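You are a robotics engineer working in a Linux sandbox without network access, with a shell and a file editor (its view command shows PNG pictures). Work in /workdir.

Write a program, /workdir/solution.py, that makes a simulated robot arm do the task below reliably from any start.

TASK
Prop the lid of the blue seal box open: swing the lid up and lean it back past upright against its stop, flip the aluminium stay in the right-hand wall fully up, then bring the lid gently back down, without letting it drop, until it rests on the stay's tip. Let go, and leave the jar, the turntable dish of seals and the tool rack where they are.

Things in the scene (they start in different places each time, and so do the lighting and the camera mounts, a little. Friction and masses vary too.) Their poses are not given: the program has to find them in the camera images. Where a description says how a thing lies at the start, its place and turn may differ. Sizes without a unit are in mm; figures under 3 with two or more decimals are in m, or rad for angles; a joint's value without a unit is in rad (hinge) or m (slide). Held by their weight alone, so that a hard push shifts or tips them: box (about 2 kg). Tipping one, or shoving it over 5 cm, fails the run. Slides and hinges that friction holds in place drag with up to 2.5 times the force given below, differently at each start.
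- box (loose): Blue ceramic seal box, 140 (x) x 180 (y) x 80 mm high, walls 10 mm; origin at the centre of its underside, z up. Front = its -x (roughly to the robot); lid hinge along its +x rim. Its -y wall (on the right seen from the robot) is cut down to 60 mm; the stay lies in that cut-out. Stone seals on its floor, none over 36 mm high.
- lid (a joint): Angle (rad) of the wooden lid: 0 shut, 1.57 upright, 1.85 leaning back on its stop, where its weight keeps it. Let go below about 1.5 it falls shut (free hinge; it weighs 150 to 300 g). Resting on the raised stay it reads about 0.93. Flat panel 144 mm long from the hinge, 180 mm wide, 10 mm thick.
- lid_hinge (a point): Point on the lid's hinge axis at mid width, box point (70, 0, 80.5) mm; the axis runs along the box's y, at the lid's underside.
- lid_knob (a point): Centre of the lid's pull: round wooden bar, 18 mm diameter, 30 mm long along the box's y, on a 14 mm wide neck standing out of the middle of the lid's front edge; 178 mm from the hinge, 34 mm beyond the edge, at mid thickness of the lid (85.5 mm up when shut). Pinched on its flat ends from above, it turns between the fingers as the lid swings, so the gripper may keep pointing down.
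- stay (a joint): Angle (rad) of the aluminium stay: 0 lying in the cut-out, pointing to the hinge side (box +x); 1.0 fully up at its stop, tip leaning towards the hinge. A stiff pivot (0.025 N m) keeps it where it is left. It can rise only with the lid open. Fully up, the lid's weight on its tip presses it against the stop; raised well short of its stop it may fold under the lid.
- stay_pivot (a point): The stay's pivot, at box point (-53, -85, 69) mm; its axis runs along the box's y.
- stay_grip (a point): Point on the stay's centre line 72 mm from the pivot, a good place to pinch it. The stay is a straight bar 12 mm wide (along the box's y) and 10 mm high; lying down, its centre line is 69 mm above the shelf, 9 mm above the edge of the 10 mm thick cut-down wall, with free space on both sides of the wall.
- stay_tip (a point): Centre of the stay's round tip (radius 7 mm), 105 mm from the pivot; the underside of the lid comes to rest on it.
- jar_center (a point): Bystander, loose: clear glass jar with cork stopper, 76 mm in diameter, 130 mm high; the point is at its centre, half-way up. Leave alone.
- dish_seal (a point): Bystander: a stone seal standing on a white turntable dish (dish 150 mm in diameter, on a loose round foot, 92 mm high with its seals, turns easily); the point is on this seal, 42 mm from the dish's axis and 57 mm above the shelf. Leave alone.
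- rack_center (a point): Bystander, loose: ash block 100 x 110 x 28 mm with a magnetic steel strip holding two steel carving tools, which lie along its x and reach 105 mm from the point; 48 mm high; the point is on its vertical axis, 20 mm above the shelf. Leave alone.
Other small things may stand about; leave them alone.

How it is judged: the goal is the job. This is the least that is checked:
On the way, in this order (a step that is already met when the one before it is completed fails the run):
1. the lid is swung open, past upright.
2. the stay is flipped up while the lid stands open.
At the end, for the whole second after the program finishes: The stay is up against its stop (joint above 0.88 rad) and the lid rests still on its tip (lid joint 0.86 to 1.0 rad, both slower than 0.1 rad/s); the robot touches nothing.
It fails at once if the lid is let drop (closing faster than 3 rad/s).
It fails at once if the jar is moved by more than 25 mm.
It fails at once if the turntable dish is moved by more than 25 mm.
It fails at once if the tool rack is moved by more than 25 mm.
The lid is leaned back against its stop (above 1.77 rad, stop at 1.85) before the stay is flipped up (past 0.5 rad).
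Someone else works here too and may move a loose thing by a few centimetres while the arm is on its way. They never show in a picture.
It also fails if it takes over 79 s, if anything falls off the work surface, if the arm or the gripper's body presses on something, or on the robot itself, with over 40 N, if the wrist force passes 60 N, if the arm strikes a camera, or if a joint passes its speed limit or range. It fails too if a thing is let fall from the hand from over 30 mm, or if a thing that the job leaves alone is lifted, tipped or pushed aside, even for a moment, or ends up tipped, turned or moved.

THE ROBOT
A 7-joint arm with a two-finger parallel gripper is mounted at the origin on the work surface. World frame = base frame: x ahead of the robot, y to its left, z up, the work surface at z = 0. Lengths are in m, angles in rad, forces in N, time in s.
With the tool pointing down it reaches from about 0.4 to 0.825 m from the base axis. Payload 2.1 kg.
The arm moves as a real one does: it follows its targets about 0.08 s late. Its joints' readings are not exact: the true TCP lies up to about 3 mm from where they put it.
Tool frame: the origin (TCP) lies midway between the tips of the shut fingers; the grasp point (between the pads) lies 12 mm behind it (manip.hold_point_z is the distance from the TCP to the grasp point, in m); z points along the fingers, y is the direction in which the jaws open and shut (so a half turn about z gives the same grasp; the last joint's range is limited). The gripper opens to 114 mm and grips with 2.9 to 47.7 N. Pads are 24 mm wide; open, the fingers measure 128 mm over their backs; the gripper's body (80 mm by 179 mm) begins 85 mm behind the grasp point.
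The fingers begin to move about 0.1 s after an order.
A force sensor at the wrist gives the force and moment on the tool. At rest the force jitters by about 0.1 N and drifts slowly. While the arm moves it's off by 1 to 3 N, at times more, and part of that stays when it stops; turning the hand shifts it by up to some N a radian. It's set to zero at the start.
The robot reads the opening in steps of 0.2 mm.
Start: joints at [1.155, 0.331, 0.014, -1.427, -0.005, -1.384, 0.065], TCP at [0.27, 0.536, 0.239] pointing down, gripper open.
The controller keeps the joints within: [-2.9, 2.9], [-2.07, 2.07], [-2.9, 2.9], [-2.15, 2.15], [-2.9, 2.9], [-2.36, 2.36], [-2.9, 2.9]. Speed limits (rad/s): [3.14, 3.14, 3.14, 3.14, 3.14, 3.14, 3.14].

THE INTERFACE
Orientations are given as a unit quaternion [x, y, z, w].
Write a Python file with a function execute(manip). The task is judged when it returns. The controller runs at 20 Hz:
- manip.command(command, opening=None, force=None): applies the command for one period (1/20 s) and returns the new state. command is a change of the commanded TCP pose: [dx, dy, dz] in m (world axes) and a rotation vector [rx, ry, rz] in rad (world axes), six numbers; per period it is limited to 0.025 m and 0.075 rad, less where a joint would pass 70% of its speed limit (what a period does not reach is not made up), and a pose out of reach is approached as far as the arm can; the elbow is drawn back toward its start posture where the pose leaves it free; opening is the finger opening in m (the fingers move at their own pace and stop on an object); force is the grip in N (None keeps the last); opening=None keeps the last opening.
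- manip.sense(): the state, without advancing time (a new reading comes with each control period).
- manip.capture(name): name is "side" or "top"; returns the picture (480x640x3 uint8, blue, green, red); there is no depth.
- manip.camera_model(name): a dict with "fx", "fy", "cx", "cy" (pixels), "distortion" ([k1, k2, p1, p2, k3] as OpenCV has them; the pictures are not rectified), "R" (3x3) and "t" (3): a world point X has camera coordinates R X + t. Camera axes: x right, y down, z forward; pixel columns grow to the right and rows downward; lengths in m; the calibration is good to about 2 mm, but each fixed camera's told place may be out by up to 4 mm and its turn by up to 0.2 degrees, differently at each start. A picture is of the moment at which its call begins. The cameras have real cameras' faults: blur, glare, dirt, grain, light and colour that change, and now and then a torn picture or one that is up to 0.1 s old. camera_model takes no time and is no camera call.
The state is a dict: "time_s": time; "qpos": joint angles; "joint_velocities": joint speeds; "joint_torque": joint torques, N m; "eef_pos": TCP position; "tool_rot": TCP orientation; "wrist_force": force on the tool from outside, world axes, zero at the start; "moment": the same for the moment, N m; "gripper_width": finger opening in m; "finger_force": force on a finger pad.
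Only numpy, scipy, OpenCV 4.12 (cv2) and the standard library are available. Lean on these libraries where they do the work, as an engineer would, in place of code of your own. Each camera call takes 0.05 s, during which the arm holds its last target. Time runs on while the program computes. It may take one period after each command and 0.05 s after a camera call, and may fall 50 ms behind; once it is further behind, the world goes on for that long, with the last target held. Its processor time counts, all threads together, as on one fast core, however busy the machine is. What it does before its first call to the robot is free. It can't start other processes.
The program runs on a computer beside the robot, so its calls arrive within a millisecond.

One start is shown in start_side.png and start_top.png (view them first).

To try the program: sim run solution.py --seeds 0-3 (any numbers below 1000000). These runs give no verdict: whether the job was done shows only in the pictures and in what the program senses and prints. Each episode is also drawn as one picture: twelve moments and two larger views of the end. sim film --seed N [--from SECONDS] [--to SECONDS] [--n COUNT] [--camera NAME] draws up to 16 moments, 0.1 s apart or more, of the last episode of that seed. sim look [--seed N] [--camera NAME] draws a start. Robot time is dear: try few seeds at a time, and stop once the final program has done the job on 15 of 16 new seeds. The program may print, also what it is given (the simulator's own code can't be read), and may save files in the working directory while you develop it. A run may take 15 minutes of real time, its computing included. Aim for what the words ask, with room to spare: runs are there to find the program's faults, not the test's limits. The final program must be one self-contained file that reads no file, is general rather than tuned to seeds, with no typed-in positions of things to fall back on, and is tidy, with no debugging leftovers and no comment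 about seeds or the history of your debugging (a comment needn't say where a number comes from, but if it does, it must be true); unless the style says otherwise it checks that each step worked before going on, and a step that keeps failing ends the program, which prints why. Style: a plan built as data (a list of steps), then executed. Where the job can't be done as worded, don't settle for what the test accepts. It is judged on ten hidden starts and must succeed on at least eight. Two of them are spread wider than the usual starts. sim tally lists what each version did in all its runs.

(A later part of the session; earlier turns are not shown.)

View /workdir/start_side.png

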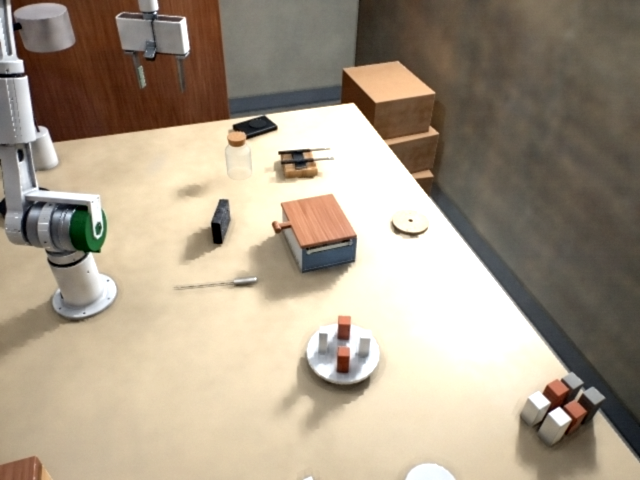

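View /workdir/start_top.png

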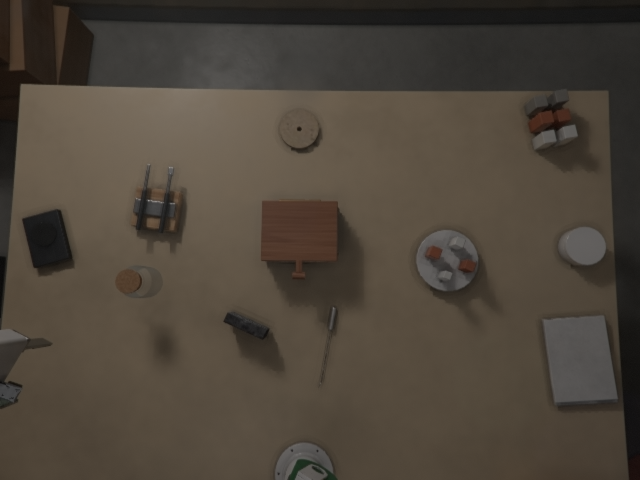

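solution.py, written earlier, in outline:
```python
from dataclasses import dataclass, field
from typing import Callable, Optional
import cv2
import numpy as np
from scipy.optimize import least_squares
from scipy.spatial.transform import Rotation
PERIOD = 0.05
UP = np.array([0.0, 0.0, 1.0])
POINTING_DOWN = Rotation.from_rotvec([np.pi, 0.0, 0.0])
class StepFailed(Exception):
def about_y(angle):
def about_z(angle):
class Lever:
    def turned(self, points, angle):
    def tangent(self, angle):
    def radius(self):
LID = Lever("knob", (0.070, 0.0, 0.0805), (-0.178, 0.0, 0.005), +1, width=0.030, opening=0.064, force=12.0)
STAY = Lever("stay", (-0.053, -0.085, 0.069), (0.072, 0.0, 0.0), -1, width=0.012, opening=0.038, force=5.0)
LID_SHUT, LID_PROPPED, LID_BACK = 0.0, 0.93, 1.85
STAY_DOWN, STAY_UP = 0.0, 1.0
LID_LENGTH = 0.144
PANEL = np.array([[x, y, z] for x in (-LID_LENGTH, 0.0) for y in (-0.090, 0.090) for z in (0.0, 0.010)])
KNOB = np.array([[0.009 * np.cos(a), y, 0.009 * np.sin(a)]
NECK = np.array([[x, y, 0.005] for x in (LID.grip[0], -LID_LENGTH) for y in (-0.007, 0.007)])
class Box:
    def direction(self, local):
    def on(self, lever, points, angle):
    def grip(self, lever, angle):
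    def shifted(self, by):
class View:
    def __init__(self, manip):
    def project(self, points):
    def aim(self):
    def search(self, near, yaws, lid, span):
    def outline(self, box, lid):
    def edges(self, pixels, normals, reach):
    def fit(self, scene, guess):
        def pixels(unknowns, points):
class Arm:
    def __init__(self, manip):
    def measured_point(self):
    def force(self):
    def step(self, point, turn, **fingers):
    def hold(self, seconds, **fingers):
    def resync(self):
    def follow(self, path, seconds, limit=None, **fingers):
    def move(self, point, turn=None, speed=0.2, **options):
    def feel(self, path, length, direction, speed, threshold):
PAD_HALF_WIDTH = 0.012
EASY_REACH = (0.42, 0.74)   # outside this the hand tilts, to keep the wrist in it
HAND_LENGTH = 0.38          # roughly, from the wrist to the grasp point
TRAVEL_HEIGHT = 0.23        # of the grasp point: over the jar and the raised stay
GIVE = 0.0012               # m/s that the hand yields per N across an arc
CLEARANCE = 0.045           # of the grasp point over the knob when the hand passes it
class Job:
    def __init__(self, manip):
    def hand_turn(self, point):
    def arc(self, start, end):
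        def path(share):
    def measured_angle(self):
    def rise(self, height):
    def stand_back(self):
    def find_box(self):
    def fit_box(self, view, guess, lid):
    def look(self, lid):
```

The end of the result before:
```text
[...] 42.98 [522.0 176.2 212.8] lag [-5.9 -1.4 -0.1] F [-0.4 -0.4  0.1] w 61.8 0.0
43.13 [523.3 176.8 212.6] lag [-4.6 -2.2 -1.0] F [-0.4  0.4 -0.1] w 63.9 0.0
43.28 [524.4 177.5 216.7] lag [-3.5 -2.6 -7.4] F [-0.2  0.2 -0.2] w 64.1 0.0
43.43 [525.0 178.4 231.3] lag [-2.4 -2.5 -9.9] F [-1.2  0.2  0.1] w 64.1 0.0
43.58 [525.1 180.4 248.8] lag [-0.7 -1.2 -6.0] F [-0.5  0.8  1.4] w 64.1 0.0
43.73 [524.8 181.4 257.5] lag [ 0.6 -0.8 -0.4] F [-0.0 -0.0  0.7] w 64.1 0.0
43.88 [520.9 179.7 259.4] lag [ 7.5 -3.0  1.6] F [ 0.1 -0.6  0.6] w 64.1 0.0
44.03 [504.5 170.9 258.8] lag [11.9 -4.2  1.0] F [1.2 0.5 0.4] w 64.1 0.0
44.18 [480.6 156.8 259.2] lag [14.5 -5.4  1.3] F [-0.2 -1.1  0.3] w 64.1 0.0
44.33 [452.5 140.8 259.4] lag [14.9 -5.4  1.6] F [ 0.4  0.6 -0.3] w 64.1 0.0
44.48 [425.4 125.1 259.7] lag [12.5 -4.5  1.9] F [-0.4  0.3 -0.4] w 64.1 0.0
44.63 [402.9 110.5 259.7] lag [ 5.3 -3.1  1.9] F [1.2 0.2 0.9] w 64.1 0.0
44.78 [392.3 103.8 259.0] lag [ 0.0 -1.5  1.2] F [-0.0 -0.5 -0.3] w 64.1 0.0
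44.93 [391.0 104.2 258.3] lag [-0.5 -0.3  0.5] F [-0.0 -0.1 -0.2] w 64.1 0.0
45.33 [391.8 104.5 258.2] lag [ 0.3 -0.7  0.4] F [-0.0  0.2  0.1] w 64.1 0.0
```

View /workdir/pics/film_35_1.png

```bash
cd /workdir; ls logs; cat > ov.py <<'E'
import pickle,glob,sys,numpy as np
from solution import *
class M:
    def __init__(s,d,k): s.d=d;s.p=iter([p[2] for p in d['pics'] if p[1]=='top'][5*k:5*k+5])
    def camera_model(s,n): return s.d['cam'][n]
    def capture(s,n): return next(s.p)
rows=[]
for i in sys.argv[1:]:
    d=pickle.load(open(sorted(glob.glob('logs/r*'))[int(i)],'rb'))
    j=Job.__new__(Job); j.manip=M(d,0); j.find_box(); b=j.box; row=[]
    for k,lid in ((1,0),(2,1.85),(3,1.85),(4,.93)):
        v=View(M(d,k)); c=v.project(b.on(LID,PANEL,0)).mean(0).astype(int)
        im=[p[2] for p in d['pics'] if p[1]=='top'][5*k][c[1]-75:c[1]+50,c[0]-62:c[0]+63]
        f=np.clip((v.redness[c[1]-75:c[1]+50,c[0]-62:c[0]+63]+.1)*350,0,255).astype('u1')
        o=[]
        for a in (im,np.dstack([f]*3)):
            a=cv2.resize(a,None,fx=4,fy=4,interpolation=cv2.INTER_CUBIC)
            for p in v.project(b.on(LID,v.outline(b,lid)[0],lid)): cv2.circle(a,tuple(np.round((p-c+[62,75]+.5)*4-.5).astype(int)),1,(0,255,0),-1)
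            o.append(a)
        row.append(np.vstack(o))
    rows.append(np.hstack(row))
cv2.imwrite('pics/z.png',np.vstack(rows))
E
python3 ov.py -1 -2
```

View /workdir/pics/z.png

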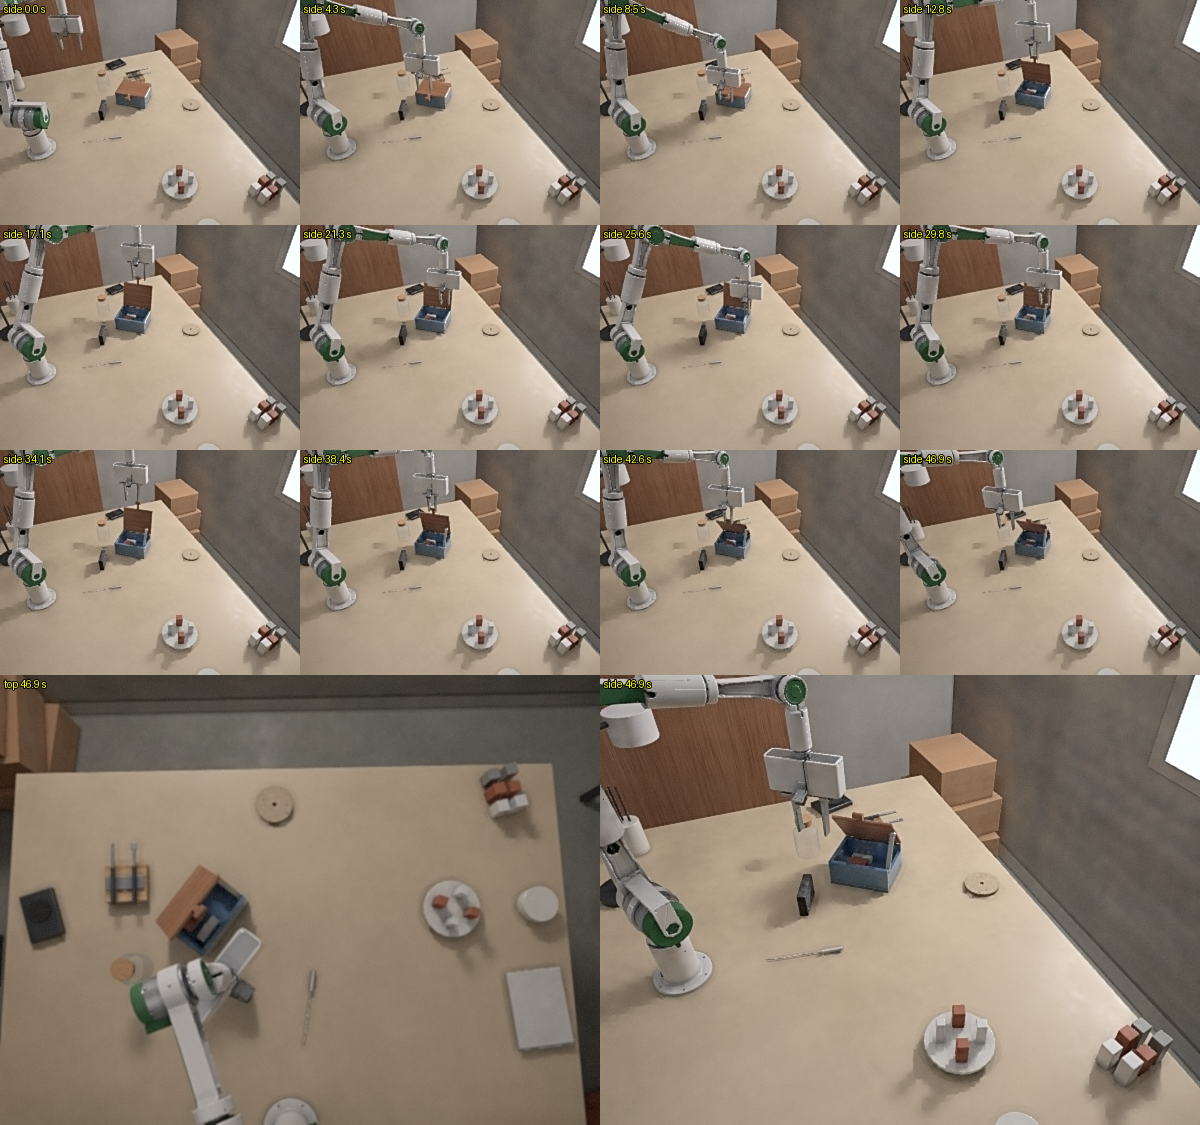

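```text
r1799218101073300818.pkl
r1799218226742756536.pkl
r1799218226792717567.pkl
   DBG fit [ 0.5934 -0.07   -0.035 ] share 0.96
   DBG fit [0.5452 0.2155 0.9266] share 0.96
```

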